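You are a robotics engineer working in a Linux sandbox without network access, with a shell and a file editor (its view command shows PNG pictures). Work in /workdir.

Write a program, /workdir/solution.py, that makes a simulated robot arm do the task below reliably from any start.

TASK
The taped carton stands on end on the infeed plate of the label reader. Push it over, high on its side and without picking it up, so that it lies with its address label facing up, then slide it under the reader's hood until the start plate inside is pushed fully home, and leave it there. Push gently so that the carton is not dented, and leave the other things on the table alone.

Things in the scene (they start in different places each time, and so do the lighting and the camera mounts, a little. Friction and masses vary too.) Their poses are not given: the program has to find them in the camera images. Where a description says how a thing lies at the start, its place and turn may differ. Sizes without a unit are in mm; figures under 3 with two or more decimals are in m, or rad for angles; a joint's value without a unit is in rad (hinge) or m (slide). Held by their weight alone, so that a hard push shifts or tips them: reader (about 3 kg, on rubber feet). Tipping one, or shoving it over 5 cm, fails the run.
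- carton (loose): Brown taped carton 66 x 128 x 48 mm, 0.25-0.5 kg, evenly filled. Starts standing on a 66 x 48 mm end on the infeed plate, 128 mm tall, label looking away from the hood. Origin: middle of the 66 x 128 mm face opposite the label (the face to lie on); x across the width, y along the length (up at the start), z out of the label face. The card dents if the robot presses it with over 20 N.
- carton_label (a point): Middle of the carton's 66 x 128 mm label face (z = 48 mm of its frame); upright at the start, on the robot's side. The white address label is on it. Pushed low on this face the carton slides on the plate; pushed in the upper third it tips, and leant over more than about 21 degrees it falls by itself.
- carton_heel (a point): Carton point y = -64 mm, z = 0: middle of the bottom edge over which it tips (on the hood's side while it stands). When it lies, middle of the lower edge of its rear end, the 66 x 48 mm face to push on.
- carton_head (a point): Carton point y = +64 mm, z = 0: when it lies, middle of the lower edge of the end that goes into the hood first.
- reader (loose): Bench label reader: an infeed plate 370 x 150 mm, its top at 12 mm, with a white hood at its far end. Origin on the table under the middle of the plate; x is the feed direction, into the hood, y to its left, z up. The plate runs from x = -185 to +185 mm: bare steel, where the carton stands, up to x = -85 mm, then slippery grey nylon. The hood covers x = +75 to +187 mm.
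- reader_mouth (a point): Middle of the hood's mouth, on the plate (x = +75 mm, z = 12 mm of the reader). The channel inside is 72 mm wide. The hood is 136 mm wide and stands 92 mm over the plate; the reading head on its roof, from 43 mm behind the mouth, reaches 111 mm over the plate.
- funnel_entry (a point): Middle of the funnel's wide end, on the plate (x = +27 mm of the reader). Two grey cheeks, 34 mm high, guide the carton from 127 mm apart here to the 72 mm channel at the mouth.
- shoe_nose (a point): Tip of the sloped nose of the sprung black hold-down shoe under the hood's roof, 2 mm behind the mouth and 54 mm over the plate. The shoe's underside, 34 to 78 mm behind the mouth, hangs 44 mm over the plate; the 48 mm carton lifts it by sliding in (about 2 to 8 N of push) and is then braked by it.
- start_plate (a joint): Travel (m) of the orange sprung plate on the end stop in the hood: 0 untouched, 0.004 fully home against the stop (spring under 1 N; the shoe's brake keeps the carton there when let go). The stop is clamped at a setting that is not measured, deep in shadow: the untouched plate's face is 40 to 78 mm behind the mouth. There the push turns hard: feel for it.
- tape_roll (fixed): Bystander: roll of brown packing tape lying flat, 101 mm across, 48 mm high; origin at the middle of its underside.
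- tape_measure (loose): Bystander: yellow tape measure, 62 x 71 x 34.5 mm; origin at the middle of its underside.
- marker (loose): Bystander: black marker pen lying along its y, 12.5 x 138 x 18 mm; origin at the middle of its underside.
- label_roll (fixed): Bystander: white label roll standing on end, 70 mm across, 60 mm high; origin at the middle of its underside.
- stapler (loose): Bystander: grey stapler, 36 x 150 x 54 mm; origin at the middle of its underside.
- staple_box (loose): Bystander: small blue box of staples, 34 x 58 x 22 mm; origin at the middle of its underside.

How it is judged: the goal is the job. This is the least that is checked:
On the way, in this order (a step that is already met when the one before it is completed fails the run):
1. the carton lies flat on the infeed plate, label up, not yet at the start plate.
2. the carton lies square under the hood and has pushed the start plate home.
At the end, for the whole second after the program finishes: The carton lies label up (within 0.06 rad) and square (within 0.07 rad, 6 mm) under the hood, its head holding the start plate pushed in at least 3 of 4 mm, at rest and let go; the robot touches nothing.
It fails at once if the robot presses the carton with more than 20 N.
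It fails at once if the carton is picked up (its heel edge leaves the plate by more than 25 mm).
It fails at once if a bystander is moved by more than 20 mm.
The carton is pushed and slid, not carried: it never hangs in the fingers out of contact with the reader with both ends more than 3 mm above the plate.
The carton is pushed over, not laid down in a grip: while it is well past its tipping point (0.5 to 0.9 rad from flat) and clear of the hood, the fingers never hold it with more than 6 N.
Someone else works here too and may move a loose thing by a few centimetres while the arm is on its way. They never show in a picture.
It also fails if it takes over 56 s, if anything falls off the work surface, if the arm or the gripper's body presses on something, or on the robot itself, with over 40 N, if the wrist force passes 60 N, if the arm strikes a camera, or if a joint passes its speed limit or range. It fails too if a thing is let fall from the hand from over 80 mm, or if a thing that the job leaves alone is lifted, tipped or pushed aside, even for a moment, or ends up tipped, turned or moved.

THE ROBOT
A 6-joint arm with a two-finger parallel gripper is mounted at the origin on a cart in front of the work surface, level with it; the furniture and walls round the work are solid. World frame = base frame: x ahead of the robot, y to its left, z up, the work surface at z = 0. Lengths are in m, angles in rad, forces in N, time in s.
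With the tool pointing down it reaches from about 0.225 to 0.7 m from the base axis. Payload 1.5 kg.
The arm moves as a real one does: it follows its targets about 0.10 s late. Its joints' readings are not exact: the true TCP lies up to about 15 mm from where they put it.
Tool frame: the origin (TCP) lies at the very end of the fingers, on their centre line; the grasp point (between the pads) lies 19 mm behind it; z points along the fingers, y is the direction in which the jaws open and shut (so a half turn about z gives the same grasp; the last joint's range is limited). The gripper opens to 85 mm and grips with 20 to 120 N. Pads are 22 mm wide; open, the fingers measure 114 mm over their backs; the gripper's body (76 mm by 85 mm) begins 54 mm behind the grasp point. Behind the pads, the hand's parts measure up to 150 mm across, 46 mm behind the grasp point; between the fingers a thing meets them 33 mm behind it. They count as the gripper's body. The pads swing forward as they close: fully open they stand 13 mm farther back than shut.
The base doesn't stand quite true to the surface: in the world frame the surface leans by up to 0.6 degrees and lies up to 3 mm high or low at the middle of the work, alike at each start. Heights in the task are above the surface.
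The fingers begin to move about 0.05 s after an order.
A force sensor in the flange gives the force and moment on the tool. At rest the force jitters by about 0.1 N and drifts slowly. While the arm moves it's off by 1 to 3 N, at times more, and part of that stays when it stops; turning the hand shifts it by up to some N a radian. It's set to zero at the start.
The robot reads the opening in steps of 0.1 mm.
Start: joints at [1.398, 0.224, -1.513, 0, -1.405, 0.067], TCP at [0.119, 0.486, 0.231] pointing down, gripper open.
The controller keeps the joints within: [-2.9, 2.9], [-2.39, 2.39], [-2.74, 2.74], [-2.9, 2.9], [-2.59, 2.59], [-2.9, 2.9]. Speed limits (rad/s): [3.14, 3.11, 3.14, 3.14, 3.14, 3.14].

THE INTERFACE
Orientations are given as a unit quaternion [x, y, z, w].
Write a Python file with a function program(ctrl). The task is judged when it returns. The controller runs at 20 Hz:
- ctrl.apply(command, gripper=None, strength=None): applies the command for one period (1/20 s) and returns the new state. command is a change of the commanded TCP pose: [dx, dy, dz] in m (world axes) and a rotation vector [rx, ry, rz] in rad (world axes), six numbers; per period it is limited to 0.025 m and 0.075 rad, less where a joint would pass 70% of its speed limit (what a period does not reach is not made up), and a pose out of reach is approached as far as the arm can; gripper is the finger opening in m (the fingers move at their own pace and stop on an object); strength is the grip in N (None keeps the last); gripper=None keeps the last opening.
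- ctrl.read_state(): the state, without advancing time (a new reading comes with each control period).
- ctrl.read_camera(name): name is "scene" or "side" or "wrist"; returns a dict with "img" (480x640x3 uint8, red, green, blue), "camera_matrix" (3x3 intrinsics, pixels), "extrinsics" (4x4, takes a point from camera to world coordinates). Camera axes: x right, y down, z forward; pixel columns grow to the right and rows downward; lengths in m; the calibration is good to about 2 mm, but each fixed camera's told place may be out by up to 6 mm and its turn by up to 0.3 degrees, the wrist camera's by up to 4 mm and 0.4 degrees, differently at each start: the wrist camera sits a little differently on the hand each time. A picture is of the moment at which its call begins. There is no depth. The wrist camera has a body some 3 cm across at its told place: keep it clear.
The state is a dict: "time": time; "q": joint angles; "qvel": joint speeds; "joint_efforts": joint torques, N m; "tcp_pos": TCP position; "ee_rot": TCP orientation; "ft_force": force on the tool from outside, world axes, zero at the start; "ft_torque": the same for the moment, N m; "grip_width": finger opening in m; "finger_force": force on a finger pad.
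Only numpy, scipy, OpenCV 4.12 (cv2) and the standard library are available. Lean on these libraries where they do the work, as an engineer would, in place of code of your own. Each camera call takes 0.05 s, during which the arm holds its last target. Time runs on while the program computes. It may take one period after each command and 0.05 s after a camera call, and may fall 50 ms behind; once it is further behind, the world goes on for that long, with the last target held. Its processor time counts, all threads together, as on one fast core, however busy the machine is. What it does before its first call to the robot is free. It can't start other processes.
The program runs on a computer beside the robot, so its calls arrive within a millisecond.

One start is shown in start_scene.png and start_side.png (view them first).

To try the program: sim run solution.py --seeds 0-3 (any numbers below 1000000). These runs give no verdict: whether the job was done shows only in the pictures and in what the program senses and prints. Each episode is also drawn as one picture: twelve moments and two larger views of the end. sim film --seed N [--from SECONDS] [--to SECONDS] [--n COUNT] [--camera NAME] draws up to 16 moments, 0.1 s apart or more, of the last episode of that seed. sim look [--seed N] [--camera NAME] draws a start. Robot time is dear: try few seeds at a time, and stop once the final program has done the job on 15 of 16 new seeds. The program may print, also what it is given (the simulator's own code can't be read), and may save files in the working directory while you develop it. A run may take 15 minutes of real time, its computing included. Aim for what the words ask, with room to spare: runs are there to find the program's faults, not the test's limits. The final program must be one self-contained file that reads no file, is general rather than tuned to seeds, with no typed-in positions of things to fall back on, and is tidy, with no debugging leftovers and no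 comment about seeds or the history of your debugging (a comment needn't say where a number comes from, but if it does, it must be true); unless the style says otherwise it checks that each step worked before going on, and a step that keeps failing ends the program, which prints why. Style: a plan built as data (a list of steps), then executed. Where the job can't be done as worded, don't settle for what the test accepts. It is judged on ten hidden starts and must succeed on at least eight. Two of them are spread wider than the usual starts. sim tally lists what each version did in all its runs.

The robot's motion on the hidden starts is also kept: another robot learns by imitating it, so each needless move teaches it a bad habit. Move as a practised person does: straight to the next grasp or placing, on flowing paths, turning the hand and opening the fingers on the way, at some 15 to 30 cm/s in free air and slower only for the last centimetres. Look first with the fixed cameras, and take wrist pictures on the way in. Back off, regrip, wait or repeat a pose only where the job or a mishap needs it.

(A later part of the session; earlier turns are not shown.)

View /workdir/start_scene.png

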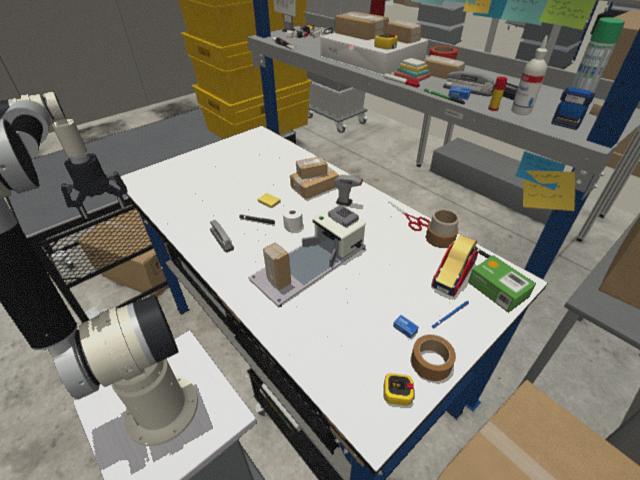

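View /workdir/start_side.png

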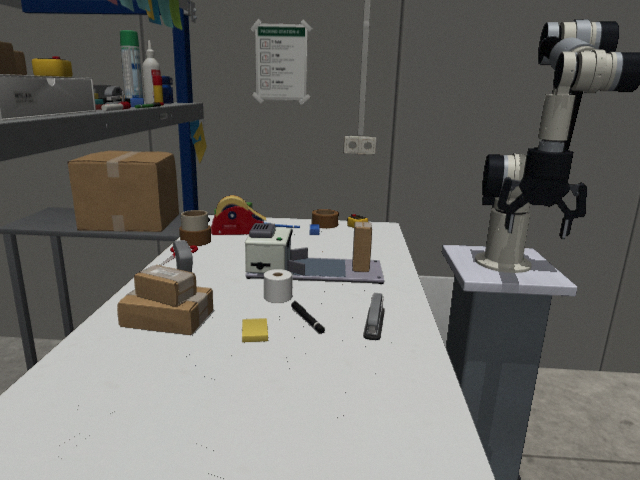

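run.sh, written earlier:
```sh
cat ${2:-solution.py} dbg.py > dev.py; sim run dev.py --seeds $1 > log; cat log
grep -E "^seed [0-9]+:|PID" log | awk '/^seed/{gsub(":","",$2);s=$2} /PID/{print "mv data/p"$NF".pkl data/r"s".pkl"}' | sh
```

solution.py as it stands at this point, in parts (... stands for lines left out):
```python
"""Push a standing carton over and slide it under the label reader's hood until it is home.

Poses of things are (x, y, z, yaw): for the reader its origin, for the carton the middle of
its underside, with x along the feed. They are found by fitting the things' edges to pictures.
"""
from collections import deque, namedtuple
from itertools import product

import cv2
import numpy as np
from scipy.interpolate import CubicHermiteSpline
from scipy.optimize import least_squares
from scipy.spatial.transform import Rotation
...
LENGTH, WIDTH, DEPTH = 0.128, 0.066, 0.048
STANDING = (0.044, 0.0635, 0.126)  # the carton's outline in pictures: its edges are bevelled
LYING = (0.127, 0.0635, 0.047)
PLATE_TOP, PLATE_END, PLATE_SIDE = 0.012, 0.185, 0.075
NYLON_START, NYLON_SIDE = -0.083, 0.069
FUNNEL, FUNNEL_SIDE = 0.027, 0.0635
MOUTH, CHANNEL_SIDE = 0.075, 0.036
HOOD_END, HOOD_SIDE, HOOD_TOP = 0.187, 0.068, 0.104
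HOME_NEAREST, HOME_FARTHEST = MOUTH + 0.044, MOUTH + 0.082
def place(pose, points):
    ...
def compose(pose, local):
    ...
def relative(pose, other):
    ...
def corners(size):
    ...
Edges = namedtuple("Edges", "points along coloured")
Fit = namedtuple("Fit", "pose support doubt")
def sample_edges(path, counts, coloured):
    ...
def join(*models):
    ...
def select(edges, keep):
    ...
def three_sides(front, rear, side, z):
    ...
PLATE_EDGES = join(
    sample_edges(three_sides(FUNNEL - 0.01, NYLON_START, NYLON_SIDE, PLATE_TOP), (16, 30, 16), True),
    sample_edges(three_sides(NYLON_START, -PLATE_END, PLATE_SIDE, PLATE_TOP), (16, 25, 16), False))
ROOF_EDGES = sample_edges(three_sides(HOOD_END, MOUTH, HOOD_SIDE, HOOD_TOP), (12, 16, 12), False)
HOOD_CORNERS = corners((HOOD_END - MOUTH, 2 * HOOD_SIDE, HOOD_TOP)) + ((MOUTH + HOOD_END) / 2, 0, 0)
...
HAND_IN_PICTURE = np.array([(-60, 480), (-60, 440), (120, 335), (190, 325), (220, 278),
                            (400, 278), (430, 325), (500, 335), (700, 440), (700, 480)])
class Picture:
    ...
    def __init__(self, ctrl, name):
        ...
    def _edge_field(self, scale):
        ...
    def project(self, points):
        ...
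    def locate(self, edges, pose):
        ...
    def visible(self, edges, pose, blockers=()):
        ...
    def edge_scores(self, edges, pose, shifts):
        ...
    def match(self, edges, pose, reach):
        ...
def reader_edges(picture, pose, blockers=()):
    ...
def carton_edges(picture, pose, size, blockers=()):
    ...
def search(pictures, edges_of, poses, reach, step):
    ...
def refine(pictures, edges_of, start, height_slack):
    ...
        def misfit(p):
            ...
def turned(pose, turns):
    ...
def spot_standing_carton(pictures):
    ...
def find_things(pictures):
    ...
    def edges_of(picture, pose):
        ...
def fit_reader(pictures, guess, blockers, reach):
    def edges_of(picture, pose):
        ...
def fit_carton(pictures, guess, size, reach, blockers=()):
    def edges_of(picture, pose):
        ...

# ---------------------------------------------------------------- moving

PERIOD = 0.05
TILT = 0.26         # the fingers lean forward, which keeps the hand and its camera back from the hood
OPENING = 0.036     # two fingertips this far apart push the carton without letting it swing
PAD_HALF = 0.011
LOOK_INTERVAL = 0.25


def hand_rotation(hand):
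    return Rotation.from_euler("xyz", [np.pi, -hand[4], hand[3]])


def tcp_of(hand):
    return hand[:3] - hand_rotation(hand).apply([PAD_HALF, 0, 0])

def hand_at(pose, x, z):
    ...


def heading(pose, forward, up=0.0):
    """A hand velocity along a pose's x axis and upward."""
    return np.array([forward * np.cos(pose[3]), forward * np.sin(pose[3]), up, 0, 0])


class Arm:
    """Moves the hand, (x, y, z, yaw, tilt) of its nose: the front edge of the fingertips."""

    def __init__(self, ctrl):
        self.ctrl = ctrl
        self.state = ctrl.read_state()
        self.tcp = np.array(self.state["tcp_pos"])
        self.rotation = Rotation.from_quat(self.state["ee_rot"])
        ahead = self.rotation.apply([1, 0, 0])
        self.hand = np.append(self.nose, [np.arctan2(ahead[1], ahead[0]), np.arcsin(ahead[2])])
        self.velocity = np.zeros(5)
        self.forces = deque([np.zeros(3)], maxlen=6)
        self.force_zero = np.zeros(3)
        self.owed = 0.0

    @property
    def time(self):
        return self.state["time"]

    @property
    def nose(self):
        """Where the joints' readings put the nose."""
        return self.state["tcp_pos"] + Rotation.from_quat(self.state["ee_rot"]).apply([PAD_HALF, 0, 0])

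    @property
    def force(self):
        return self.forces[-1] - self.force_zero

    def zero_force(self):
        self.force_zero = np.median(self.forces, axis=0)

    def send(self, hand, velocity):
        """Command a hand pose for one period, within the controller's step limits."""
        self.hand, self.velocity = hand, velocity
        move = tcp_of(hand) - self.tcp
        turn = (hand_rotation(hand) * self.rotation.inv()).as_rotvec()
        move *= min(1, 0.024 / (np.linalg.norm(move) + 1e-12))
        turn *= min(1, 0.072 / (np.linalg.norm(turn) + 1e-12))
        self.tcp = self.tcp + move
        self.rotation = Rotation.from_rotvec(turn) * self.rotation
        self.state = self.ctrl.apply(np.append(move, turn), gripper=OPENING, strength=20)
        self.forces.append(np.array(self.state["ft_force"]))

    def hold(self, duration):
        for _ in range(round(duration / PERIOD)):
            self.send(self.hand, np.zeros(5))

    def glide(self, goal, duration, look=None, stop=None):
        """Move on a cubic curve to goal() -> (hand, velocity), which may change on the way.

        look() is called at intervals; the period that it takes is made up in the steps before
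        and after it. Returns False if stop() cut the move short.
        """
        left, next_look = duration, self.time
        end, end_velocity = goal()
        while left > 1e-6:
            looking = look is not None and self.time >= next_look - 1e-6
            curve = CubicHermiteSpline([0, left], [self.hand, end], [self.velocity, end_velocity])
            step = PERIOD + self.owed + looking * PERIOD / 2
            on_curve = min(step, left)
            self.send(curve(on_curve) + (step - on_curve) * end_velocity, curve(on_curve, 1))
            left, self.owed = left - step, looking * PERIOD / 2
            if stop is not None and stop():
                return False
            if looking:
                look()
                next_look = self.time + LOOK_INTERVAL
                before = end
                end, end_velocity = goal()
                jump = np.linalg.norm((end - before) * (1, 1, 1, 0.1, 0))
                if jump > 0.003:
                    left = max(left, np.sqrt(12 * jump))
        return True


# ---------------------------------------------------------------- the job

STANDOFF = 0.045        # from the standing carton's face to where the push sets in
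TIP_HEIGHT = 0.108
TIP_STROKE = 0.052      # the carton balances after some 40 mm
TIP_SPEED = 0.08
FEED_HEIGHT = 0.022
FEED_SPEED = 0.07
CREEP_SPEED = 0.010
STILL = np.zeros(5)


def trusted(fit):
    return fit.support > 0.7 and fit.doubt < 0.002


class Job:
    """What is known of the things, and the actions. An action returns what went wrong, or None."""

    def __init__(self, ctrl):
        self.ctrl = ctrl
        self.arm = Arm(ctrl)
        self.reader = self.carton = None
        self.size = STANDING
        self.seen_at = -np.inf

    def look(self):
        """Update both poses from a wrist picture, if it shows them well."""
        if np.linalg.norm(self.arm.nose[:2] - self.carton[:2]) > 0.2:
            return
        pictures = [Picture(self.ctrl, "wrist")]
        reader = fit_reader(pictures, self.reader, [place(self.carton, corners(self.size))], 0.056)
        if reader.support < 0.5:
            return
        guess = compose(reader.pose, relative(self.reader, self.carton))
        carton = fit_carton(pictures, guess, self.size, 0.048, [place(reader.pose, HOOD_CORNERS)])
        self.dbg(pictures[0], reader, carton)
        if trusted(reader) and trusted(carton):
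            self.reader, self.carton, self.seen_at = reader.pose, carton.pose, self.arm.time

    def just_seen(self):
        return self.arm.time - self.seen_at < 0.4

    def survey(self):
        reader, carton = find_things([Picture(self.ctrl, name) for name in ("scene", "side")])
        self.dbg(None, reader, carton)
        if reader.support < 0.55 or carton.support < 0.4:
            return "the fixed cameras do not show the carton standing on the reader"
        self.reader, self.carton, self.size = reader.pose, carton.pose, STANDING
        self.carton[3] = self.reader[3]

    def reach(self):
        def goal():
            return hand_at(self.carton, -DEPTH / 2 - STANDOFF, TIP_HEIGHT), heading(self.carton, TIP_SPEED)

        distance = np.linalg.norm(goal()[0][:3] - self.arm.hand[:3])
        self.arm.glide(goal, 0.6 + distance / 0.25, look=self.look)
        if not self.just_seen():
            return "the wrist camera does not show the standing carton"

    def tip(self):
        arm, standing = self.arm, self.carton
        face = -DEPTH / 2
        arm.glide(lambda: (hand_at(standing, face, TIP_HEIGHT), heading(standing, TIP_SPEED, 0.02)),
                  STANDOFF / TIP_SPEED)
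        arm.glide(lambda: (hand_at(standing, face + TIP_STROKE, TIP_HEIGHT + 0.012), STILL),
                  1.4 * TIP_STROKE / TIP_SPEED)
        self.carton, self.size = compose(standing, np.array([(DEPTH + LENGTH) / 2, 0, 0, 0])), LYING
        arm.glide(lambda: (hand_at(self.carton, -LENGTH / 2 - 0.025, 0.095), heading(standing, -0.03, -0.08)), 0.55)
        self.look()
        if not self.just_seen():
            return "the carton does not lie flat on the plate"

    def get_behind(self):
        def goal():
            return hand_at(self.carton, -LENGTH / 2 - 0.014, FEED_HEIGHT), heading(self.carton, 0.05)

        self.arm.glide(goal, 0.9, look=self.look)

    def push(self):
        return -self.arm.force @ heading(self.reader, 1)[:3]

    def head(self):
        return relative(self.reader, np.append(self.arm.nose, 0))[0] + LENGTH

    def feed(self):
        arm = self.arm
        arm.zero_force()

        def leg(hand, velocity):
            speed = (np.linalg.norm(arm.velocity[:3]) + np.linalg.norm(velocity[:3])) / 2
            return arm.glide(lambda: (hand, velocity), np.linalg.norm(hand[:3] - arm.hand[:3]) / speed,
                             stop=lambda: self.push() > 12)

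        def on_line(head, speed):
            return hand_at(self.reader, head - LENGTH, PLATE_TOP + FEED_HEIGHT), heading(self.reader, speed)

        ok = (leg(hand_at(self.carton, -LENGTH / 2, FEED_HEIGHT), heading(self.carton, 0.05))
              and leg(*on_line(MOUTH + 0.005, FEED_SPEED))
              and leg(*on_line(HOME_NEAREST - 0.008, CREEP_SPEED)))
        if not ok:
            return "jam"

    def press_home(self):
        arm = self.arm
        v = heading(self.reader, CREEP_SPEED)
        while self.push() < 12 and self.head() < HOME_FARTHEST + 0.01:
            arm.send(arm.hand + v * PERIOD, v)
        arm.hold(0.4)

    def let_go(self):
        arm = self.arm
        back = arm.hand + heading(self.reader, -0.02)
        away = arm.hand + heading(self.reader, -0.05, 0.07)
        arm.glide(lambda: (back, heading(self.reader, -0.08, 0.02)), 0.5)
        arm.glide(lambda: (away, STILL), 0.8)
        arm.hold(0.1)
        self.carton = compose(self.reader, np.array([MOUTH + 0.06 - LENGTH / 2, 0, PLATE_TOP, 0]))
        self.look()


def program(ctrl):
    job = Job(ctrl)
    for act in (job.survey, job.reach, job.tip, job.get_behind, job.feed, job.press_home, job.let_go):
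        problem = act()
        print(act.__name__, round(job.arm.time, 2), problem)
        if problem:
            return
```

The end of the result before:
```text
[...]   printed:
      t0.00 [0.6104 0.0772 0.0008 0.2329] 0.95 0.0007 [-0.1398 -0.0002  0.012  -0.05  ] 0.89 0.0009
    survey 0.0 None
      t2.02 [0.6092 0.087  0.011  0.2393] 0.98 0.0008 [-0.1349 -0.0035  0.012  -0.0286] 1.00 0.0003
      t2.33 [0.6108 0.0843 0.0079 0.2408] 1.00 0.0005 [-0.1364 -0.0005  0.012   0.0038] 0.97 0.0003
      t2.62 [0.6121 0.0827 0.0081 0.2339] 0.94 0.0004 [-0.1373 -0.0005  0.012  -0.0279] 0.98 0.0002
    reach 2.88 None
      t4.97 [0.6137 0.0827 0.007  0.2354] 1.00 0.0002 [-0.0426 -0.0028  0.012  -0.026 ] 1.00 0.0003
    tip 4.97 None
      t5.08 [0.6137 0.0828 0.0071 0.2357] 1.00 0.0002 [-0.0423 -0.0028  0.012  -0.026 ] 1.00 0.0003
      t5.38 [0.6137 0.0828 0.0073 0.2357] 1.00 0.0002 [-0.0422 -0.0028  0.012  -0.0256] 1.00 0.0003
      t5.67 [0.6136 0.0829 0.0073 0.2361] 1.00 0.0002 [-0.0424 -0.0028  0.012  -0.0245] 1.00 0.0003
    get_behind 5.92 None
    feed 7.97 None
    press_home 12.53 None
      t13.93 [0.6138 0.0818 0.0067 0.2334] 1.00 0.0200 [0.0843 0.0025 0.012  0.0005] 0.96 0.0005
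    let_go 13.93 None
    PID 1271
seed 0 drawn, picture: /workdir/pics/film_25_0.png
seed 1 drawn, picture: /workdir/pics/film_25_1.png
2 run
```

```bash
cd /workdir; cat > tr.py <<'E'
import pickle,sys
from solution import *
np.set_printoptions(precision=2,suppress=True,linewidth=200)
def trace(seed):
    L=pickle.load(open(f'data/r{seed}.pkl','rb'));o=[]
    for st,h,r,z in L['s']:
        n=st['tcp_pos']+Rotation.from_quat(st['ee_rot']).apply([PAD_HALF,0,0])
        f=place(np.array([0,0,0,-r[3]]),st['ft_force']-z)
        o.append(np.r_[st['time'],(relative(r,h[:4])[0]+LENGTH-MOUTH)*1e3,(relative(r,np.r_[n,0])[:3]+[LENGTH-MOUTH,0,-PLATE_TOP])*1e3,-f[0],f[1:],st['finger_force']])
    return np.array(o)
if __name__=='__main__':
    o=trace(sys.argv[1])
    for r in o[(o[:,0]>float(sys.argv[2]))&(o[:,0]<float(sys.argv[3]))][::int(sys.argv[4])]: print(r)
E
python3 tr.py 0 2.5 12 3; echo; python3 tr.py 0 12 13.5 1;echo; python3 tr.py 1 7 12 4; python3 tr.py 1 12 13.3 1
```

View /workdir/pics/film_25_0.png

```text
[   2.52 -148.09 -151.27    1.34  103.9    -9.68   -8.8     2.12    0.  ]
[   2.72 -137.51 -143.47    2.31  108.96   -8.71   -7.34    2.08    0.  ]
[   2.87 -126.3  -133.46    1.63  108.34   -9.01   -8.55    2.56    0.  ]
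[   3.02 -115.32 -122.4     1.47  106.54   -8.88   -9.15    2.62    0.  ]
[   3.17 -103.97 -111.03    1.87  106.8    -8.7    -8.18    1.64    0.  ]
[  3.32 -91.96 -98.78   2.73 109.07  -9.35  -8.86   2.12   0.  ]
[  3.47 -80.06 -85.51   4.09 112.58  -7.95  -8.19   3.2    0.4 ]
[  3.62 -69.07 -74.52   4.06 115.07  -8.4   -8.46   2.5    0.32]
[  3.77 -59.77 -64.59   4.08 117.11  -9.09  -8.4    2.37   0.04]
[  3.92 -52.95 -56.42   4.18 118.85  -9.1   -7.92   1.72   0.  ]
[  4.07 -49.38 -50.95   4.33 120.06  -9.05  -7.95   2.85   0.  ]
[  4.22 -49.59 -49.01   4.37 120.45  -9.5   -7.84   2.48   0.  ]
[  4.37 -56.36 -49.7    3.94 119.8   -9.48  -7.81   2.23   0.  ]
[  4.52 -66.88 -60.31   2.52 112.75  -9.33  -8.28   2.01   0.  ]
[  4.67 -76.1  -71.13   2.78 105.24  -9.34  -8.71   1.99   0.  ]
[  4.92 -81.96 -79.91   5.25  93.61  -9.49  -7.87   3.23   0.  ]
[  5.07 -82.19 -81.28   5.37  79.18  -9.34  -8.61   1.88   0.  ]
[  5.27 -78.8  -81.46   5.77  55.63  -9.65  -8.82   2.92   0.  ]
[  5.42 -73.02 -77.81   7.01  40.01  -8.75  -7.71   2.07   0.  ]
[  5.62 -65.56 -73.51   4.07  23.08  -8.4   -8.08   2.28   0.  ]
[  5.77 -58.15 -64.11   4.87  21.13  -0.34  -0.1   -0.39   0.  ]
[  5.92 -50.66 -54.09   5.86  22.89  -0.92  -0.37   0.2    0.  ]
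[  6.07 -43.07 -46.05   7.08  23.12   2.62   0.63   1.52   1.71]
[  6.22 -35.03 -39.2    6.49  22.91   2.17  -0.49   3.     1.27]
[  6.37 -26.52 -31.15   5.25  22.8    1.89   0.15   2.16   1.03]
[  6.52 -17.51 -22.59   3.54  22.67   2.2   -0.18   1.84   1.01]
[  6.67  -7.98 -13.46   1.88  22.62   1.4    0.27   2.14   1.03]
[ 6.82  2.09 -3.77  0.63 22.6   1.6  -0.17  1.79  1.01]
[ 6.97 12.18  6.45  0.17 22.58  2.05 -0.62  2.26  1.04]
[ 7.12 20.61 15.96  0.17 22.5   1.9  -0.07  2.56  1.05]
[ 7.27 27.26 23.58  0.19 22.48  2.16 -0.13  2.04  1.05]
[ 7.42 32.14 28.6   0.19 22.4   7.43 -0.56  6.74  3.68]
[ 7.57 35.25 32.72  0.23 22.42  7.61 -0.16  8.15  4.04]
[ 7.72 36.89 35.13  0.25 22.43  7.81 -0.01  8.42  4.23]
[ 7.87 38.39 36.58  0.26 22.46  8.14 -0.32  8.82  4.31]
[ 8.02 39.89 38.05  0.27 22.48  8.47 -0.62  9.2   4.4 ]
[ 8.17 41.39 39.98  0.25 22.47  6.11 -0.44  6.13  3.09]
[ 8.32 42.89 41.41  0.26 22.46  6.37 -0.36  6.99  3.22]
[ 8.47 44.39 42.94  0.28 22.5   6.35 -0.58  6.8   3.19]
[ 8.62 45.89 44.46  0.28 22.52  6.17 -0.99  6.61  3.2 ]
[ 8.77 47.39 45.97  0.29 22.54  5.9  -0.36  6.49  3.22]
[ 8.92 48.89 47.47  0.3  22.55  6.38 -0.51  6.96  3.23]
[ 9.07 50.39 48.99  0.3  22.57  6.5  -0.95  6.81  3.25]
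[ 9.22 51.89 50.5   0.31 22.6   6.37 -0.9   7.16  3.27]
[ 9.37 53.39 52.01  0.32 22.61  5.87 -0.31  6.98  3.28]
[ 9.52 54.89 53.52  0.32 22.63  6.31 -0.64  6.92  3.3 ]
[ 9.67 56.39 55.03  0.33 22.65  6.64 -1.07  7.46  3.32]
[ 9.82 57.89 56.54  0.33 22.67  6.18 -0.5   7.34  3.33]
[ 9.97 59.39 58.05  0.34 22.69  6.82 -0.94  7.32  3.35]
[10.12 60.89 59.57  0.35 22.71  6.04 -0.31  7.7   3.36]
[10.27 62.39 61.08  0.36 22.73  6.53 -0.44  7.45  3.38]
[10.42 63.89 62.59  0.36 22.74  6.66 -0.44  8.14  3.39]
[10.57 65.39 64.09  0.37 22.76  6.66 -0.66  7.87  3.41]
[10.72 66.89 65.61  0.38 22.78  6.5  -0.5   8.52  3.42]
[10.87 68.39 67.09  0.38 22.75  6.42 -0.41  7.29  3.27]
[11.02 69.89 68.58  0.38 22.75  6.27 -0.45  7.36  3.37]
[11.17 71.39 70.09  0.38 22.76  7.06 -0.56  7.49  3.39]
[11.32 72.89 71.6   0.39 22.78  6.95 -0.83  7.49  3.41]
[11.47 74.39 73.11  0.39 22.8   6.9  -0.49  7.45  3.42]
[11.62 75.89 74.56  0.38 22.73  6.74 -0.42  7.54  3.37]
[11.77 77.39 75.98  0.4  22.75  7.   -0.59  8.1   3.67]
[11.92 78.89 77.45  0.42 22.76  6.76 -0.26  8.47  3.81]

[12.02 79.89 78.42  0.42 22.77  7.28 -0.5   8.23  3.9 ]
[12.07 80.39 78.85  0.43 22.76  8.6  -0.45  9.64  4.73]
[12.12 80.89 79.01  0.42 22.69 10.64 -0.01 11.76  5.62]
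[12.17 81.39 79.18  0.43 22.67 12.7  -0.25 12.99  6.51]
[12.22 81.39 79.34  0.44 22.64 14.66 -0.07 14.75  7.37]
[12.27 81.39 79.43  0.45 22.62 15.55 -0.7  15.72  7.85]
[12.32 81.39 79.45  0.45 22.62 15.58 -0.29 15.66  7.9 ]
[12.37 81.39 79.44  0.46 22.62 15.38 -0.29 15.85  7.88]
[12.42 81.39 79.45  0.46 22.62 15.72 -0.36 15.53  7.88]
[12.47 81.39 79.45  0.46 22.62 15.67 -0.12 15.91  7.88]
[12.52 81.39 79.44  0.46 22.62 15.45 -0.3  15.54  7.88]
[12.57 81.39 79.43  0.46 22.61 15.61 -0.22 15.65  7.88]
[12.62 81.19 79.44  0.45 22.62 15.46 -0.32 15.92  7.88]
[12.67 80.59 79.44  0.46 22.62 15.86 -0.51 15.9   7.88]
[12.72 79.59 79.44  0.46 22.61 15.74 -0.13 15.55  7.88]
[12.77 78.19 79.44  0.46 22.62 15.51 -0.46 15.91  7.88]
[12.82 76.39 79.37  0.43 22.52 10.67  0.45 11.57  5.59]
[12.87 74.19 78.76  0.16 21.41  0.22 -0.25  1.74  0.48]
[12.92 71.59 77.28 -0.32 19.83 -0.94 -0.53 -0.32  0.  ]
[12.97 68.59 74.66 -1.34 18.61 -1.15 -0.51  0.16  0.  ]
[13.02 65.19 71.59 -2.34 18.34 -1.51 -1.03 -0.73  0.  ]
[13.07 61.39 68.28 -2.6  18.92 -1.29 -0.07 -0.23  0.  ]
[13.12 57.54 64.69 -2.31 20.08 -0.46 -0.31 -0.28  0.  ]
[13.17 53.98 60.77 -1.85 21.7  -0.26 -0.39 -0.05  0.  ]
[13.22 50.7  56.89 -1.32 24.02 -0.4  -0.72 -0.53  0.  ]
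[13.27 47.7  53.9  -0.45 27.51  0.17 -0.36 -0.96  0.  ]
[13.32 44.98 51.59  0.54 32.14 -0.99 -0.53 -0.36  0.  ]
[13.37 42.53 48.53  0.69 37.32 -0.52 -0.05 -0.8   0.  ]
[13.42 40.33 45.64  0.57 43.05 -0.44  0.25 -0.34  0.  ]
[13.47 38.39 43.24  0.44 49.24  0.07 -0.21 -0.17  0.  ]

[  7.03  -5.74 -11.31  -0.25  22.61   1.23  -0.61   1.34   0.58]
[ 7.22  8.    2.09  0.22 22.6   1.06 -0.99  0.77  0.58]
[ 7.42 20.28 15.51  0.46 22.51  1.2  -0.6   0.96  0.55]
[ 7.62 29.14 25.07  0.62 22.19  4.58 -0.35  3.99  2.39]
[ 7.83 34.57 32.25  0.66 22.32  4.78  0.02  4.77  2.51]
[ 8.03 37.   35.93  0.72 22.35  5.06 -0.35  4.64  2.67]
[ 8.22 39.   38.27  0.68 22.45  3.21 -0.26  2.34  1.64]
[ 8.43 41.   40.21  0.43 22.49  3.34 -0.55  1.99  1.64]
[ 8.62 43.   42.22  0.31 22.52  2.89 -0.47  2.18  1.64]
[ 8.82 45.   44.24  0.26 22.55  3.28 -0.53  2.21  1.64]
[ 9.03 47.   46.25  0.23 22.57  3.06 -0.64  1.83  1.64]
[ 9.22 49.   48.28  0.22 22.6   2.7  -0.47  2.42  1.66]
[ 9.43 51.   50.29  0.22 22.62  3.34 -0.24  2.19  1.68]
[ 9.62 53.   52.3   0.22 22.63  3.11 -0.58  3.06  1.71]
[ 9.82 55.   54.3   0.22 22.64  3.43 -0.42  2.99  1.73]
[10.03 57.   56.31  0.22 22.64  3.45 -0.58  2.88  1.76]
[10.22 59.   58.31  0.22 22.64  3.15 -0.74  3.14  1.78]
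[10.43 61.   60.31  0.22 22.65  3.25 -0.42  3.7   1.8 ]
[10.62 63.   62.28  0.23 22.61  3.11 -0.69  3.29  1.84]
[10.82 65.   64.27  0.26 22.59  3.43 -0.29  3.65  1.84]
[11.03 67.   66.26  0.29 22.57  3.04 -0.4   3.47  1.81]
[11.22 69.   68.24  0.19 22.56  3.54 -0.69  3.23  1.79]
[11.43 71.   70.26  0.18 22.58  2.97 -0.55  3.21  1.8 ]
[11.62 73.   72.2   0.21 22.59  3.94 -0.62  3.58  2.07]
[11.82 75.   74.21  0.24 22.61  4.35 -0.63  4.15  2.25]
[12.03 77.   75.48  0.28 22.48  9.09 -0.54  8.87  4.77]
[12.07 77.5  75.65  0.29 22.44 10.93 -0.21 10.32  5.61]
[12.12 78.   75.83  0.3  22.42 12.39 -0.35 11.92  6.47]
[12.18 78.   75.98  0.3  22.37 14.53 -0.01 13.45  7.3 ]
[12.22 78.   76.09  0.3  22.36 15.27  0.02 14.87  7.79]
[12.28 78.   76.11  0.29 22.35 15.44  0.01 14.65  7.86]
[12.32 78.   76.1   0.3  22.35 15.2   0.23 14.72  7.83]
[12.38 78.   76.1   0.3  22.35 15.4   0.04 14.57  7.83]
[12.43 78.   76.1   0.3  22.35 15.45  0.14 14.77  7.83]
[12.47 78.   76.1   0.31 22.35 15.42  0.11 14.83  7.83]
[12.53 78.   76.1   0.3  22.34 15.41 -0.02 14.69  7.83]
[12.57 77.8  76.1   0.31 22.34 15.42  0.18 14.89  7.83]
[12.62 77.2  76.1   0.3  22.34 15.33  0.21 14.74  7.83]
[12.68 76.2  76.1   0.3  22.35 15.13  0.14 14.82  7.83]
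[12.72 74.8  76.1   0.3  22.35 15.39  0.18 14.61  7.83]
[12.78 73.   75.97  0.3  22.14  7.27 -0.87  7.34  4.02]
[12.82 70.8  75.34  0.34 21.04  1.97 -0.37  2.85  1.34]
[12.88 68.2  74.15  0.38 19.84 -1.25 -0.44 -0.16  0.  ]
[12.93 65.2  71.65  0.5  19.   -1.34 -0.71  0.32  0.  ]
[12.97 61.8  68.31  0.65 18.79 -1.19 -0.81  0.2   0.  ]
[13.03 58.   64.81  0.83 19.32 -0.34 -0.18  0.31  0.  ]
[13.07 54.15 61.17  1.02 20.39 -0.78  0.14 -0.04  0.  ]
[13.12 50.59 57.32  1.22 21.95 -1.14 -0.16  0.25  0.  ]
[13.18 47.31 53.43  1.44 24.2  -0.41  0.06 -0.2   0.  ]
[13.22 44.31 50.43  1.6  27.62 -0.93 -0.68 -0.57  0.  ]
[13.28 41.59 48.51  1.71 32.32 -1.41 -0.27 -0.44  0.  ]
```

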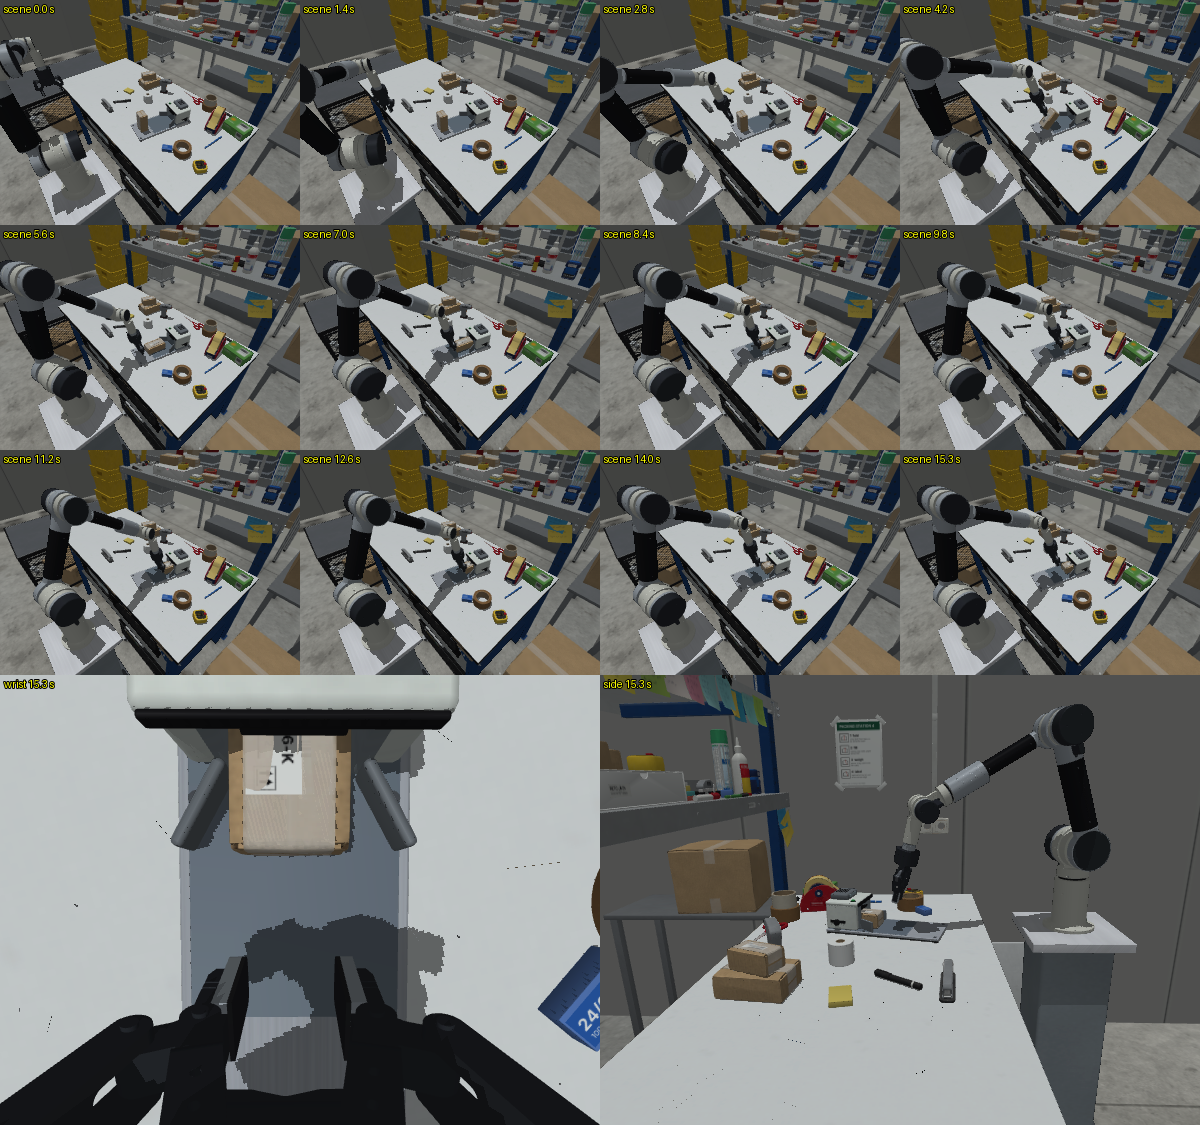

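```bash
cd /workdir; python3 - <<'E'
s=open('motion.py').read()
a=s.index("class Arm:")
s=s[:a]+'''class Arm:
    """Moves the hand, (x, y, z, yaw, tilt) of its nose: the front edge of the fingertips."""

    def __init__(self, ctrl):
        self.ctrl = ctrl
        self.state = ctrl.read_state()
        self.tcp = np.array(self.state["tcp_pos"])
        self.rotation = Rotation.from_quat(self.state["ee_rot"])
        ahead = self.rotation.apply([1, 0, 0])
        self.hand = np.append(self.nose, [np.arctan2(ahead[1], ahead[0]), np.arcsin(ahead[2])])
        self.velocity = STILL
        self.forces = deque([np.zeros(3)], maxlen=14)
        self.force_zero = np.zeros(3)
        self.lift = 0.0
        self.owed = 0.0

    @property
    def time(self):
        return self.state["time"]

    @property
    def nose(self):
        """Where the joints' readings put the nose."""
        return self.state["tcp_pos"] + Rotation.from_quat(self.state["ee_rot"]).apply([PAD_HALF, 0, 0])

    @property
    def force(self):
        return self.forces[-1] - self.force_zero

    def recent_force(self, first, last=None):
        """The median force over a slice of the latest readings."""
        return np.median(list(self.forces)[first:last], axis=0) - self.force_zero

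    def zero_force(self):
        self.force_zero = self.force_zero + self.recent_force(-5)

    def give_vertically(self):
        """Under a push the arm bends so that the fingertips bear down as well: take that load off."""
        load = self.force[2] - np.clip(self.force[2], -0.5, 1.0)
        self.lift = np.clip(self.lift + VERTICAL_GIVE * load * PERIOD, -0.003, 0.003)

    def send(self, hand, velocity):
        """Command a hand pose for one period, within the controller's step limits."""
        self.hand, self.velocity = hand, velocity
        move = tcp_of(hand) + (0, 0, self.lift) - self.tcp
        turn = (hand_rotation(hand) * self.rotation.inv()).as_rotvec()
        move *= min(1, 0.024 / (np.linalg.norm(move) + 1e-12))
        turn *= min(1, 0.072 / (np.linalg.norm(turn) + 1e-12))
        self.tcp = self.tcp + move
        self.rotation = Rotation.from_rotvec(turn) * self.rotation
        self.state = self.ctrl.apply(np.append(move, turn), gripper=OPENING, strength=20)
        self.forces.append(np.array(self.state["ft_force"]))

    def hold(self, duration):
        for _ in range(round(duration / PERIOD)):
            self.send(self.hand, STILL)

    def brake(self):
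        self.glide(self.hand + 0.1 * self.velocity, STILL, 0.2)

    def glide(self, end, end_velocity, duration, stop=None):
        """Move on a cubic curve to a hand pose. Returns False if stop() cut the move short."""
        return self.pursue(lambda: (end, end_velocity), duration, stop=stop)

    def pursue(self, goal, duration, look=None, first_look=0.0, stop=None):
        """Like glide, to goal() -> (hand, velocity), which look() may change on the way.

        The period that a picture takes is made up in the steps before and after it.
        """
        left, next_look = duration, self.time + first_look
        end, end_velocity = goal()
        while left > 1e-6:
            looking = look is not None and self.time >= next_look - 1e-3
            curve = CubicHermiteSpline([0, left], [self.hand, end], [self.velocity, end_velocity])
            step = PERIOD + self.owed + looking * PERIOD / 2
            on_curve = min(step, left)
            self.send(curve(on_curve) + (step - on_curve) * end_velocity, curve(on_curve, 1))
            left, self.owed = left - step, looking * PERIOD / 2
            if stop is not None and stop():
                return False
            if looking:
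                look()
                next_look = self.time + LOOK_INTERVAL
                before = end
                end, end_velocity = goal()
                jump = np.linalg.norm((end - before) * (1, 1, 1, 0.1, 0))
                if jump > 0.004:
                    left = max(left, np.sqrt(12 * jump))
        return True


# ---------------------------------------------------------------- the job

TRAVEL_SPEED = 0.25
STANDOFF = 0.045        # from the standing carton's face to where the push sets in
TIP_HEIGHT = 0.108
TIP_STROKE = 0.052      # the carton balances after some 40 mm
TIP_SPEED = 0.08
FEED_HEIGHT = 0.022
FEED_SPEED = 0.07
CREEP_SPEED = 0.010     # slow enough for the lagging arm to add only some 3 N at the stop
SIGHT_ERROR = 0.007     # allowance for the nose's place along the feed
HARD_RISE = 2.5         # N over the shoe's drag
PUSH_LIMIT = 13.0


def trusted(fit):
    return fit.support > 0.7 and fit.doubt < 0.002


class Job:
    """What is known of the things, and the actions. An action returns what went wrong, or None."""

    def __init__(self, ctrl):
        self.ctrl = ctrl
        self.arm = Arm(ctrl)
        self.reader = self.carton = None
        self.size = STANDING
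        self.reader_seen = self.carton_seen = -np.inf

    def look(self):
        """Update the poses that a wrist picture shows well."""
        pictures = [Picture(self.ctrl, "wrist")]
        reader = fit_reader(pictures, self.reader, [place(self.carton, corners(self.size))], 0.056)
        if trusted(reader):
            self.carton = compose(reader.pose, relative(self.reader, self.carton))
            self.reader, self.reader_seen = reader.pose, self.arm.time
        carton = fit_carton(pictures, self.carton, self.size, 0.048, [place(self.reader, HOOD_CORNERS)])
        self.dbg(pictures[0], reader, carton)
        if trusted(carton):
            self.carton, self.carton_seen = carton.pose, self.arm.time

    def in_sight(self, reader_too):
        """Whether the poses are fresh; if they are not, stops for one more picture."""
        def fresh():
            return self.arm.time - min(self.carton_seen, self.reader_seen if reader_too else np.inf) < 0.4

        if not fresh():
            self.arm.brake()
            self.arm.hold(0.2)
            self.look()
        return fresh()

    def against_feed(self, force):
        return -force @ heading(self.reader, 1)[:3]

    def head(self):
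        """The x of the carton's head in the reader while the nose is pushing its heel."""
        return relative(self.reader, np.append(self.arm.nose, 0))[0] + LENGTH

    def survey(self):
        reader, carton = find_things([Picture(self.ctrl, name) for name in ("scene", "side")])
        self.dbg(None, reader, carton)
        if reader.support < 0.55 or carton.support < 0.4:
            return "the fixed cameras do not show the carton standing on the reader"
        self.reader, self.size = reader.pose, STANDING
        self.carton = np.append(carton.pose[:3], reader.pose[3])  # too small in these views to show its turn

    def reach(self):
        def goal():
            return hand_at(self.carton, -DEPTH / 2 - STANDOFF, TIP_HEIGHT), heading(self.carton, TIP_SPEED)

        duration = 0.6 + np.linalg.norm(goal()[0][:3] - self.arm.hand[:3]) / TRAVEL_SPEED
        self.arm.pursue(goal, duration, self.look, first_look=duration - 0.75)
        if not self.in_sight(reader_too=True):
            return "the wrist camera does not show the carton standing on the plate"

    def tip(self):
        """Push the carton past its balance, rising with its face, and curl back as it falls."""
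        arm, standing = self.arm, self.carton
        arm.glide(hand_at(standing, -DEPTH / 2, TIP_HEIGHT), heading(standing, TIP_SPEED, 0.02),
                  STANDOFF / TIP_SPEED)
        arm.glide(hand_at(standing, TIP_STROKE - DEPTH / 2, TIP_HEIGHT + 0.012), STILL,
                  1.4 * TIP_STROKE / TIP_SPEED)
        self.carton, self.size = compose(standing, np.array([(DEPTH + LENGTH) / 2, 0, 0, 0])), LYING
        above_heel = hand_at(self.carton, -LENGTH / 2 - 0.022, 0.09), heading(standing, -0.02, -0.1)
        arm.pursue(lambda: above_heel, 0.575, self.look, first_look=0.5)
        if not self.in_sight(reader_too=False):
            self.carton, self.size = compose(standing, np.array([TIP_STROKE / 2, 0, 0, 0])), STANDING
            return "the carton does not lie flat on the plate"

    def get_behind(self):
        def goal():
            return hand_at(self.carton, -LENGTH / 2 - 0.012, FEED_HEIGHT), heading(self.carton, 0.05)

        self.arm.pursue(goal, 0.85, self.look, first_look=LOOK_INTERVAL)
        if not self.in_sight(reader_too=False):
            return "the wrist camera does not show the lying carton"

    def feed(self):
        """Steer the carton onto the reader's centre line, through the mouth and under the shoe."""
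        arm = self.arm

        def jammed():
            arm.give_vertically()
            return self.against_feed(arm.force) > PUSH_LIMIT

        def on_line(head, speed):
            return hand_at(self.reader, head - LENGTH, PLATE_TOP + FEED_HEIGHT), heading(self.reader, speed)

        arm.zero_force()
        for hand, velocity in ((hand_at(self.carton, -LENGTH / 2, FEED_HEIGHT), heading(self.carton, 0.05)),
                               on_line(MOUTH + 0.005, FEED_SPEED),
                               on_line(HOME_NEAREST - SIGHT_ERROR, CREEP_SPEED)):
            ahead = (hand - arm.hand) @ heading(self.reader, 1)
            speed = (np.linalg.norm(arm.velocity[:3]) + np.linalg.norm(velocity[:3])) / 2
            if ahead > 0.002 and not arm.glide(hand, velocity, ahead / speed, stop=jammed):
                return "the carton jammed on its way into the hood"

    def press_home(self):
        """Creep on until the push turns hard and stays so."""
        arm, velocity = self.arm, heading(self.reader, CREEP_SPEED)
        while relative(self.reader, arm.hand[:4])[0] + LENGTH < HOME_FARTHEST + 2 * SIGHT_ERROR:
            arm.give_vertically()
            arm.send(arm.hand + velocity * PERIOD, velocity)
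            push, drag = self.against_feed(arm.force), self.against_feed(arm.recent_force(0, -4))
            past_shoe = self.head() > HOME_NEAREST - SIGHT_ERROR
            if push > PUSH_LIMIT or (past_shoe and push > drag + HARD_RISE):
                arm.hold(0.15)
                push = self.against_feed(arm.recent_force(-2))
                if push > min(drag + HARD_RISE + 1, PUSH_LIMIT):
                    return None if past_shoe else "the push turned hard short of the start plate"
        return "the push never turned hard"

    def withdraw(self):
        """Back straight off the heel, then rise to where the camera sees it."""
        arm = self.arm
        self.carton = compose(self.reader, np.array([self.head() - LENGTH / 2, 0, PLATE_TOP, 0]))
        away = arm.hand + heading(self.reader, -0.045, 0.05)
        arm.velocity = STILL
        arm.glide(arm.hand + heading(self.reader, -0.015, 0.002), heading(self.reader, -0.07, 0.03), 0.35)
        arm.glide(away, STILL, 0.65)
        arm.hold(0.1)
        self.look()

    def let_go(self):
        felt_head = self.head()
        self.withdraw()
        if not self.in_sight(reader_too=False):
            return "the wrist camera does not show the carton under the hood"
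        x, y, _, yaw = relative(self.reader, self.carton)
        if abs(y) > 0.006 or abs(yaw) > 0.06:
            return "the carton does not lie square under the hood"
        if x + LENGTH / 2 < felt_head - 2 * SIGHT_ERROR:
            return "the carton did not stay where it was pushed"


# ---------------------------------------------------------------- the plan

# After a failed action: run `recover`, then go on from the step whose action is `resume`.
Step = namedtuple("Step", "name action recover resume")

PLAN = [
    Step("find the reader and the carton", Job.survey, None, Job.survey),
    Step("reach behind the carton's top", Job.reach, None, Job.survey),
    Step("push the carton over", Job.tip, None, Job.reach),
    Step("get behind its heel", Job.get_behind, Job.look, Job.get_behind),
    Step("slide it under the hood", Job.feed, Job.withdraw, Job.get_behind),
    Step("press the start plate home", Job.press_home, Job.withdraw, Job.get_behind),
    Step("let go", Job.let_go, None, Job.get_behind),
]
TRIES = 3


def program(ctrl):
    job = Job(ctrl)
    failures = Counter()
    index = 0
    while index < len(PLAN):
        step = PLAN[index]
        problem = step.action(job)
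        if problem is None:
            index += 1
            continue
        print(f"Could not {step.name}: {problem}.")
        if step.recover is not None:
            step.recover(job)
        failures[step] += 1
        if failures[step] == TRIES:
            print(f"Giving up after {TRIES} tries.")
            return
        index = [other.action for other in PLAN].index(step.resume)
    print("The carton lies under the hood with the start plate home.")
'''
s=s.replace("LOOK_INTERVAL = 0.25\n","LOOK_INTERVAL = 0.2\nVERTICAL_GIVE = 0.0002  # m/s per N\nSTILL = np.zeros(5)\n")
open('motion.py','w').write(s)
E
sed -i 's/import deque, namedtuple/import Counter, deque, namedtuple/' vision.py
cat vision.py motion.py > solution.py; sh run.sh 2-7
cat > sm.py <<'E'
from tr import *
for sd in sys.argv[1:]:
    o=trace(sd);k=np.flatnonzero(o[:,8]>0);i=k[o[k,8].argmax()];late=o[(o[:,4]<30)&(o[:,8]>0)]
    sh=late[late[:,2]>0];j=np.argmax(sh[:,8]>sh[0,8]+.5)
    print(sd,'stop depth %.1f t %.1f pad*2 %.1f F'%(o[i,2],o[i,0],2*o[i,8]),o[i,5:8],'drag %.1f'%(2*o[i-12,8]),o[i-12,5:8],'shoe at %.1f'%sh[j,2],'z %.1f..%.1f'%(late[:,4].min(),late[:,4].max()),'tip pad %.1f'%o[o[:,4]>60,8].max(),'pre-shoe max %.1f'%(2*late[late[:,2]<15,8].max()))
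E
python3 sm.py 2 3 4 5 6 7
```

```text
seed 2: ran (13.52 s, 0.07 s of it while the program computed)
  peaks (forces smoothed over 0.04 s; joint_speed as a share of its limit): {'wrist_N': 12.03, 'joint_speed': 0.23}
  printed:
      t0.00 [ 0.5852  0.131  -0.0038 -0.2139] 0.79 0.0008 [-0.1298  0.0089  0.012  -0.1111] 0.95 0.0010
      t1.62 [ 0.5863  0.1231 -0.0035 -0.2088] 1.00 0.0046 [-0.1253  0.0023  0.0116 -0.1651] 0.00 inf
      t1.88 [ 0.5842  0.1252  0.0039 -0.2078] 0.96 0.0006 [-0.1292  0.0038  0.012  -0.1169] 0.96 0.0004
      t2.12 [ 0.5849  0.126   0.0047 -0.2026] 0.96 0.0005 [-0.1307  0.0037  0.012  -0.1246] 0.94 0.0003
      t2.38 [ 0.5855  0.1266  0.0053 -0.2038] 0.94 0.0004 [-0.1321  0.0038  0.012  -0.0953] 0.95 0.0002
      t4.62 [ 0.5865  0.1265  0.0044 -0.1985] 1.00 0.0002 [-0.042  -0.0034  0.012  -0.0924] 1.00 0.0002
      t4.88 [ 0.5865  0.1265  0.0042 -0.1987] 1.00 0.0002 [-0.0414 -0.0034  0.012  -0.0913] 1.00 0.0003
      t5.12 [ 0.5866  0.1267  0.0045 -0.198 ] 1.00 0.0002 [-0.0414 -0.0035  0.012  -0.0937] 1.00 0.0003
      t5.38 [ 0.5865  0.1266  0.0047 -0.198 ] 1.00 0.0002 [-0.0421 -0.0036  0.012  -0.0956] 0.95 0.0003
      t12.18 [ 0.5946  0.1231  0.005  -0.1996] 1.00 0.0200 [ 0.0696  0.0013  0.0117 -0.0039] 0.90 0.0005
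    The carton lies under the hood with the start plate home.
    PID 1380
seed 3: ran (13.47 s, 0.07 s of it while the program computed)
  peaks (forces smoothed over 0.04 s; joint_speed as a share of its limit): {'wrist_N': 10.49, 'joint_speed': 0.38}
  printed:
      t0.00 [ 0.58   -0.0832  0.0046  0.0525] 0.95 0.0006 [-0.1428  0.0034  0.012  -0.1255] 0.95 0.0007
      t2.52 [ 0.5861 -0.0747  0.0102  0.0514] 1.00 0.0007 [-0.1384 -0.0021  0.012  -0.0719] 0.96 0.0004
      t2.77 [ 0.5866 -0.0776  0.0095  0.0512] 1.00 0.0006 [-0.1396 -0.0005  0.012  -0.0845] 0.97 0.0003
      t3.02 [ 0.5869 -0.0784  0.0095  0.0517] 1.00 0.0005 [-0.1404  0.      0.012  -0.0952] 0.94 0.0003
      t3.27 [ 0.5874 -0.0794  0.0099  0.0481] 0.97 0.0003 [-0.1416  0.0007  0.012  -0.0708] 0.96 0.0002
      t5.47 [ 0.5883 -0.0794  0.0086  0.0516] 1.00 0.0002 [-0.0495 -0.006   0.012  -0.0735] 1.00 0.0002
      t5.72 [ 0.5883 -0.0794  0.0086  0.0518] 1.00 0.0002 [-0.0487 -0.006   0.012  -0.0726] 1.00 0.0002
      t5.97 [ 0.5883 -0.0794  0.0086  0.0519] 0.98 0.0002 [-0.0489 -0.006   0.012  -0.0733] 1.00 0.0002
      t6.22 [ 0.5882 -0.0794  0.0086  0.0518] 1.00 0.0002 [-0.0496 -0.0061  0.012  -0.0747] 0.95 0.0002
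      t12.12 [ 0.5883 -0.0801  0.0083  0.0498] 1.00 0.0200 [ 0.0708  0.0014  0.0124 -0.0007] 1.00 0.0004
    The carton lies under the hood with the start plate home.
    PID 1384
seed 4: ran (14.47 s, 0.07 s of it while the program computed)
  peaks (forces smoothed over 0.04 s; joint_speed as a share of its limit): {'wrist_N': 12.87, 'joint_speed': 0.22}
  printed:
      t0.00 [ 0.5764  0.1115 -0.0025 -0.2297] 0.83 0.0007 [-0.131   0.0018  0.012  -0.0392] 0.83 0.0010
      t1.67 [ 0.5841  0.1171 -0.0022 -0.2032] 1.00 0.0045 [-0.1287 -0.0041  0.0117 -0.1066] 0.00 inf
      t1.92 [ 0.5834  0.1168  0.0017 -0.2008] 1.00 0.0006 [-0.1297 -0.002   0.012  -0.0908] 0.92 0.0004
      t2.17 [ 0.5837  0.1163  0.0032 -0.1983] 0.98 0.0004 [-0.1306 -0.0023  0.012  -0.0775] 0.94 0.0004
      t2.42 [ 0.5841  0.115   0.0039 -0.1997] 0.91 0.0004 [-0.1316 -0.0025  0.012  -0.0609] 0.95 0.0002
      t4.67 [ 0.5855  0.1129  0.0034 -0.1964] 1.00 0.0002 [-0.0417 -0.0072  0.012  -0.0669] 1.00 0.0002
      t4.92 [ 0.5856  0.113   0.0035 -0.1964] 0.99 0.0002 [-0.0411 -0.0073  0.012  -0.0669] 1.00 0.0002
      t5.17 [ 0.5856  0.1131  0.0036 -0.1961] 1.00 0.0002 [-0.0411 -0.0074  0.012  -0.0675] 1.00 0.0002
      t5.42 [ 0.5854  0.113   0.0037 -0.1964] 1.00 0.0002 [-0.0418 -0.0074  0.012  -0.0682] 0.90 0.0002
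      t13.12 [ 0.5818  0.1114  0.0033 -0.1979] 1.00 0.0200 [ 0.0944  0.0027  0.0124 -0.0014] 1.00 0.0005
    The carton lies under the hood with the start plate home.
    PID 1382
seed 5: ran (13.12 s, 0.07 s of it while the program computed)
  peaks (forces smoothed over 0.04 s; joint_speed as a share of its limit): {'wrist_N': 11.52, 'joint_speed': 0.36}
  printed:
      t0.00 [ 0.5197  0.2134 -0.001  -0.1122] 0.98 0.0006 [-0.1418 -0.0009  0.012  -0.0992] 0.97 0.0011
      t1.27 [ 0.5231  0.2203  0.0086 -0.1333] 0.95 0.0009 [-0.1403 -0.0024  0.012  -0.0824] 0.95 0.0005
      t1.52 [ 0.5243  0.2219  0.0055 -0.1053] 1.00 0.0006 [-0.1397 -0.0019  0.012  -0.1073] 0.96 0.0004
      t1.77 [ 0.525   0.2201  0.0054 -0.1035] 0.98 0.0005 [-0.1405 -0.0021  0.012  -0.103 ] 0.92 0.0003
      t2.02 [ 0.5254  0.2186  0.0061 -0.1055] 0.94 0.0004 [-0.1415 -0.0021  0.012  -0.0831] 0.93 0.0002
      t4.27 [ 0.5276  0.2175  0.005  -0.1   ] 0.99 0.0002 [-0.0529 -0.0089  0.012  -0.0944] 1.00 0.0002
      t4.52 [ 0.5276  0.2176  0.0049 -0.1002] 1.00 0.0002 [-0.0525 -0.009   0.012  -0.094 ] 1.00 0.0002
      t4.77 [ 0.5274  0.2176  0.005  -0.1008] 1.00 0.0002 [-0.0524 -0.0091  0.012  -0.0937] 1.00 0.0002
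      t5.02 [ 0.5274  0.2176  0.0049 -0.1016] 0.98 0.0002 [-0.0531 -0.0091  0.012  -0.0942] 0.95 0.0002
      t11.77 [ 0.5276  0.2163  0.0045 -0.101 ] 1.00 0.0200 [ 0.0819  0.0018  0.0124 -0.0033] 0.96 0.0005
    The carton lies under the hood with the start plate home.
    PID 1383
seed 6: ran (11.82 s, 0.07 s of it while the program computed)
  peaks (forces smoothed over 0.04 s; joint_speed as a share of its limit): {'wrist_N': 10.12, 'joint_speed': 0.3}
  printed:
      t0.00 [ 0.5827 -0.0051  0.001  -0.0609] 0.92 0.0006 [-0.124   0.0003  0.012  -0.0464] 0.93 0.0010
      t2.22 [ 0.5908 -0.0061 -0.0069 -0.0504] 0.97 0.0011 [-0.1169 -0.0029  0.012  -0.0683] 1.00 0.0004
      t2.47 [ 0.59   -0.0081  0.0065 -0.055 ] 0.98 0.0005 [-0.1231  0.0026  0.012  -0.0563] 0.90 0.0004
      t2.72 [ 0.592  -0.009   0.0077 -0.0576] 0.98 0.0004 [-0.1263  0.0026  0.012  -0.0575] 0.91 0.0003
      t2.97 [ 0.5917 -0.0079  0.0102 -0.0533] 0.99 0.0003 [-0.1273  0.002   0.012  -0.0385] 0.96 0.0002
      t3.22 [ 0.6363 -0.0107  0.0112 -0.0544] 0.62 0.0007 [-0.1734  0.0021  0.011  -0.0371] 0.88 0.0001
      t5.32 [ 0.5905 -0.0091  0.0095 -0.0516] 1.00 0.0002 [-0.0309 -0.0006  0.012  -0.0365] 1.00 0.0002
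      t5.57 [ 0.5905 -0.009   0.0096 -0.052 ] 1.00 0.0002 [-0.0303 -0.0007  0.012  -0.0363] 1.00 0.0002
      t5.82 [ 0.5905 -0.009   0.0097 -0.0515] 1.00 0.0002 [-0.0305 -0.0007  0.012  -0.0368] 1.00 0.0002
      t6.07 [ 0.5904 -0.009   0.0097 -0.0515] 1.00 0.0002 [-0.0313 -0.0007  0.012  -0.0378] 0.95 0.0003
      t10.47 [ 0.5903 -0.01    0.0089 -0.0514] 1.00 0.0200 [ 0.058   0.0012  0.0129 -0.0037] 1.00 0.0004
    The carton lies under the hood with the start plate home.
    PID 1412
seed 7: ran (12.62 s, 0.07 s of it while the program computed)
  peaks (forces smoothed over 0.04 s; joint_speed as a share of its limit): {'wrist_N': 12.04, 'joint_speed': 0.26}
  printed:
      t0.00 [ 0.581   0.0393 -0.0004 -0.1492] 0.94 0.0007 [-0.1377  0.0066  0.012   0.0767] 0.95 0.0009
      t1.92 [ 0.5862  0.0489 -0.0004 -0.1264] 1.00 0.0043 [-0.1327  0.0006  0.012   0.0494] 1.00 0.0005
      t2.17 [ 0.585   0.0479  0.006  -0.1269] 1.00 0.0007 [-0.135   0.0034  0.012   0.0505] 0.96 0.0003
      t2.42 [ 0.5857  0.0471  0.0073 -0.1255] 0.98 0.0005 [-0.1366  0.0041  0.012   0.064 ] 0.94 0.0003
      t2.67 [ 0.5864  0.0463  0.0079 -0.1238] 0.95 0.0003 [-0.1373  0.0036  0.012   0.0565] 0.98 0.0002
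      t4.92 [ 0.5876  0.044   0.0073 -0.1251] 1.00 0.0002 [-0.0463  0.0103  0.012   0.063 ] 1.00 0.0002
      t5.17 [ 0.5877  0.0442  0.0073 -0.1252] 1.00 0.0002 [-0.0456  0.0104  0.012   0.0632] 1.00 0.0002
      t5.42 [ 0.5877  0.0442  0.0074 -0.1255] 1.00 0.0002 [-0.0457  0.0103  0.012   0.0625] 1.00 0.0002
      t5.67 [ 0.5877  0.0443  0.0074 -0.1257] 1.00 0.0002 [-0.0465  0.0102  0.012   0.0618] 0.93 0.0002
      t11.27 [ 0.5836  0.0432  0.0071 -0.1251] 1.00 0.0200 [ 0.0716  0.0019  0.0124 -0.0025] 1.00 0.0004
    The carton lies under the hood with the start plate home.
    PID 1415
seed 2 drawn, picture: /workdir/pics/film_31_2.png
seed 3 drawn, picture: /workdir/pics/film_31_3.png
seed 4 drawn, picture: /workdir/pics/film_31_4.png
seed 5 drawn, picture: /workdir/pics/film_31_5.png
seed 6 drawn, picture: /workdir/pics/film_31_6.png
seed 7 drawn, picture: /workdir/pics/film_31_7.png
6 run
2 stop depth 70.4 t 11.1 pad*2 10.1 F [ 9.54 -0.95  6.58] drag 4.1 [ 3.96 -0.5   0.53] shoe at 26.1 z 22.6..23.4 tip pad 0.5 pre-shoe max 1.7
3 stop depth 60.4 t 11.0 pad*2 8.9 F [8.73 0.83 5.82] drag 3.3 [ 3.73  0.02 -0.08] shoe at 22.9 z 22.3..23.0 tip pad 0.7 pre-shoe max 1.8
4 stop depth 79.3 t 12.0 pad*2 10.7 F [10.7  -0.88  7.35] drag 4.9 [ 5.75 -0.66  2.38] shoe at 21.8 z 22.6..23.6 tip pad 0.8 pre-shoe max 3.0
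5 stop depth 68.3 t 10.7 pad*2 9.8 F [ 9.93 -0.64  5.72] drag 4.5 [ 4.37 -0.42  1.75] shoe at 20.6 z 22.6..23.7 tip pad 0.5 pre-shoe max 1.9
6 stop depth 48.3 t 9.4 pad*2 8.8 F [8.73 0.42 4.7 ] drag 3.3 [3.49 0.56 0.04] shoe at 23.2 z 22.3..23.2 tip pad 0.6 pre-shoe max 1.5
7 stop depth 57.7 t 10.2 pad*2 10.5 F [10.41  0.29  6.01] drag 3.8 [ 4.24  0.4  -0.42] shoe at 23.1 z 22.6..23.4 tip pad 1.1 pre-shoe max 2.4
```

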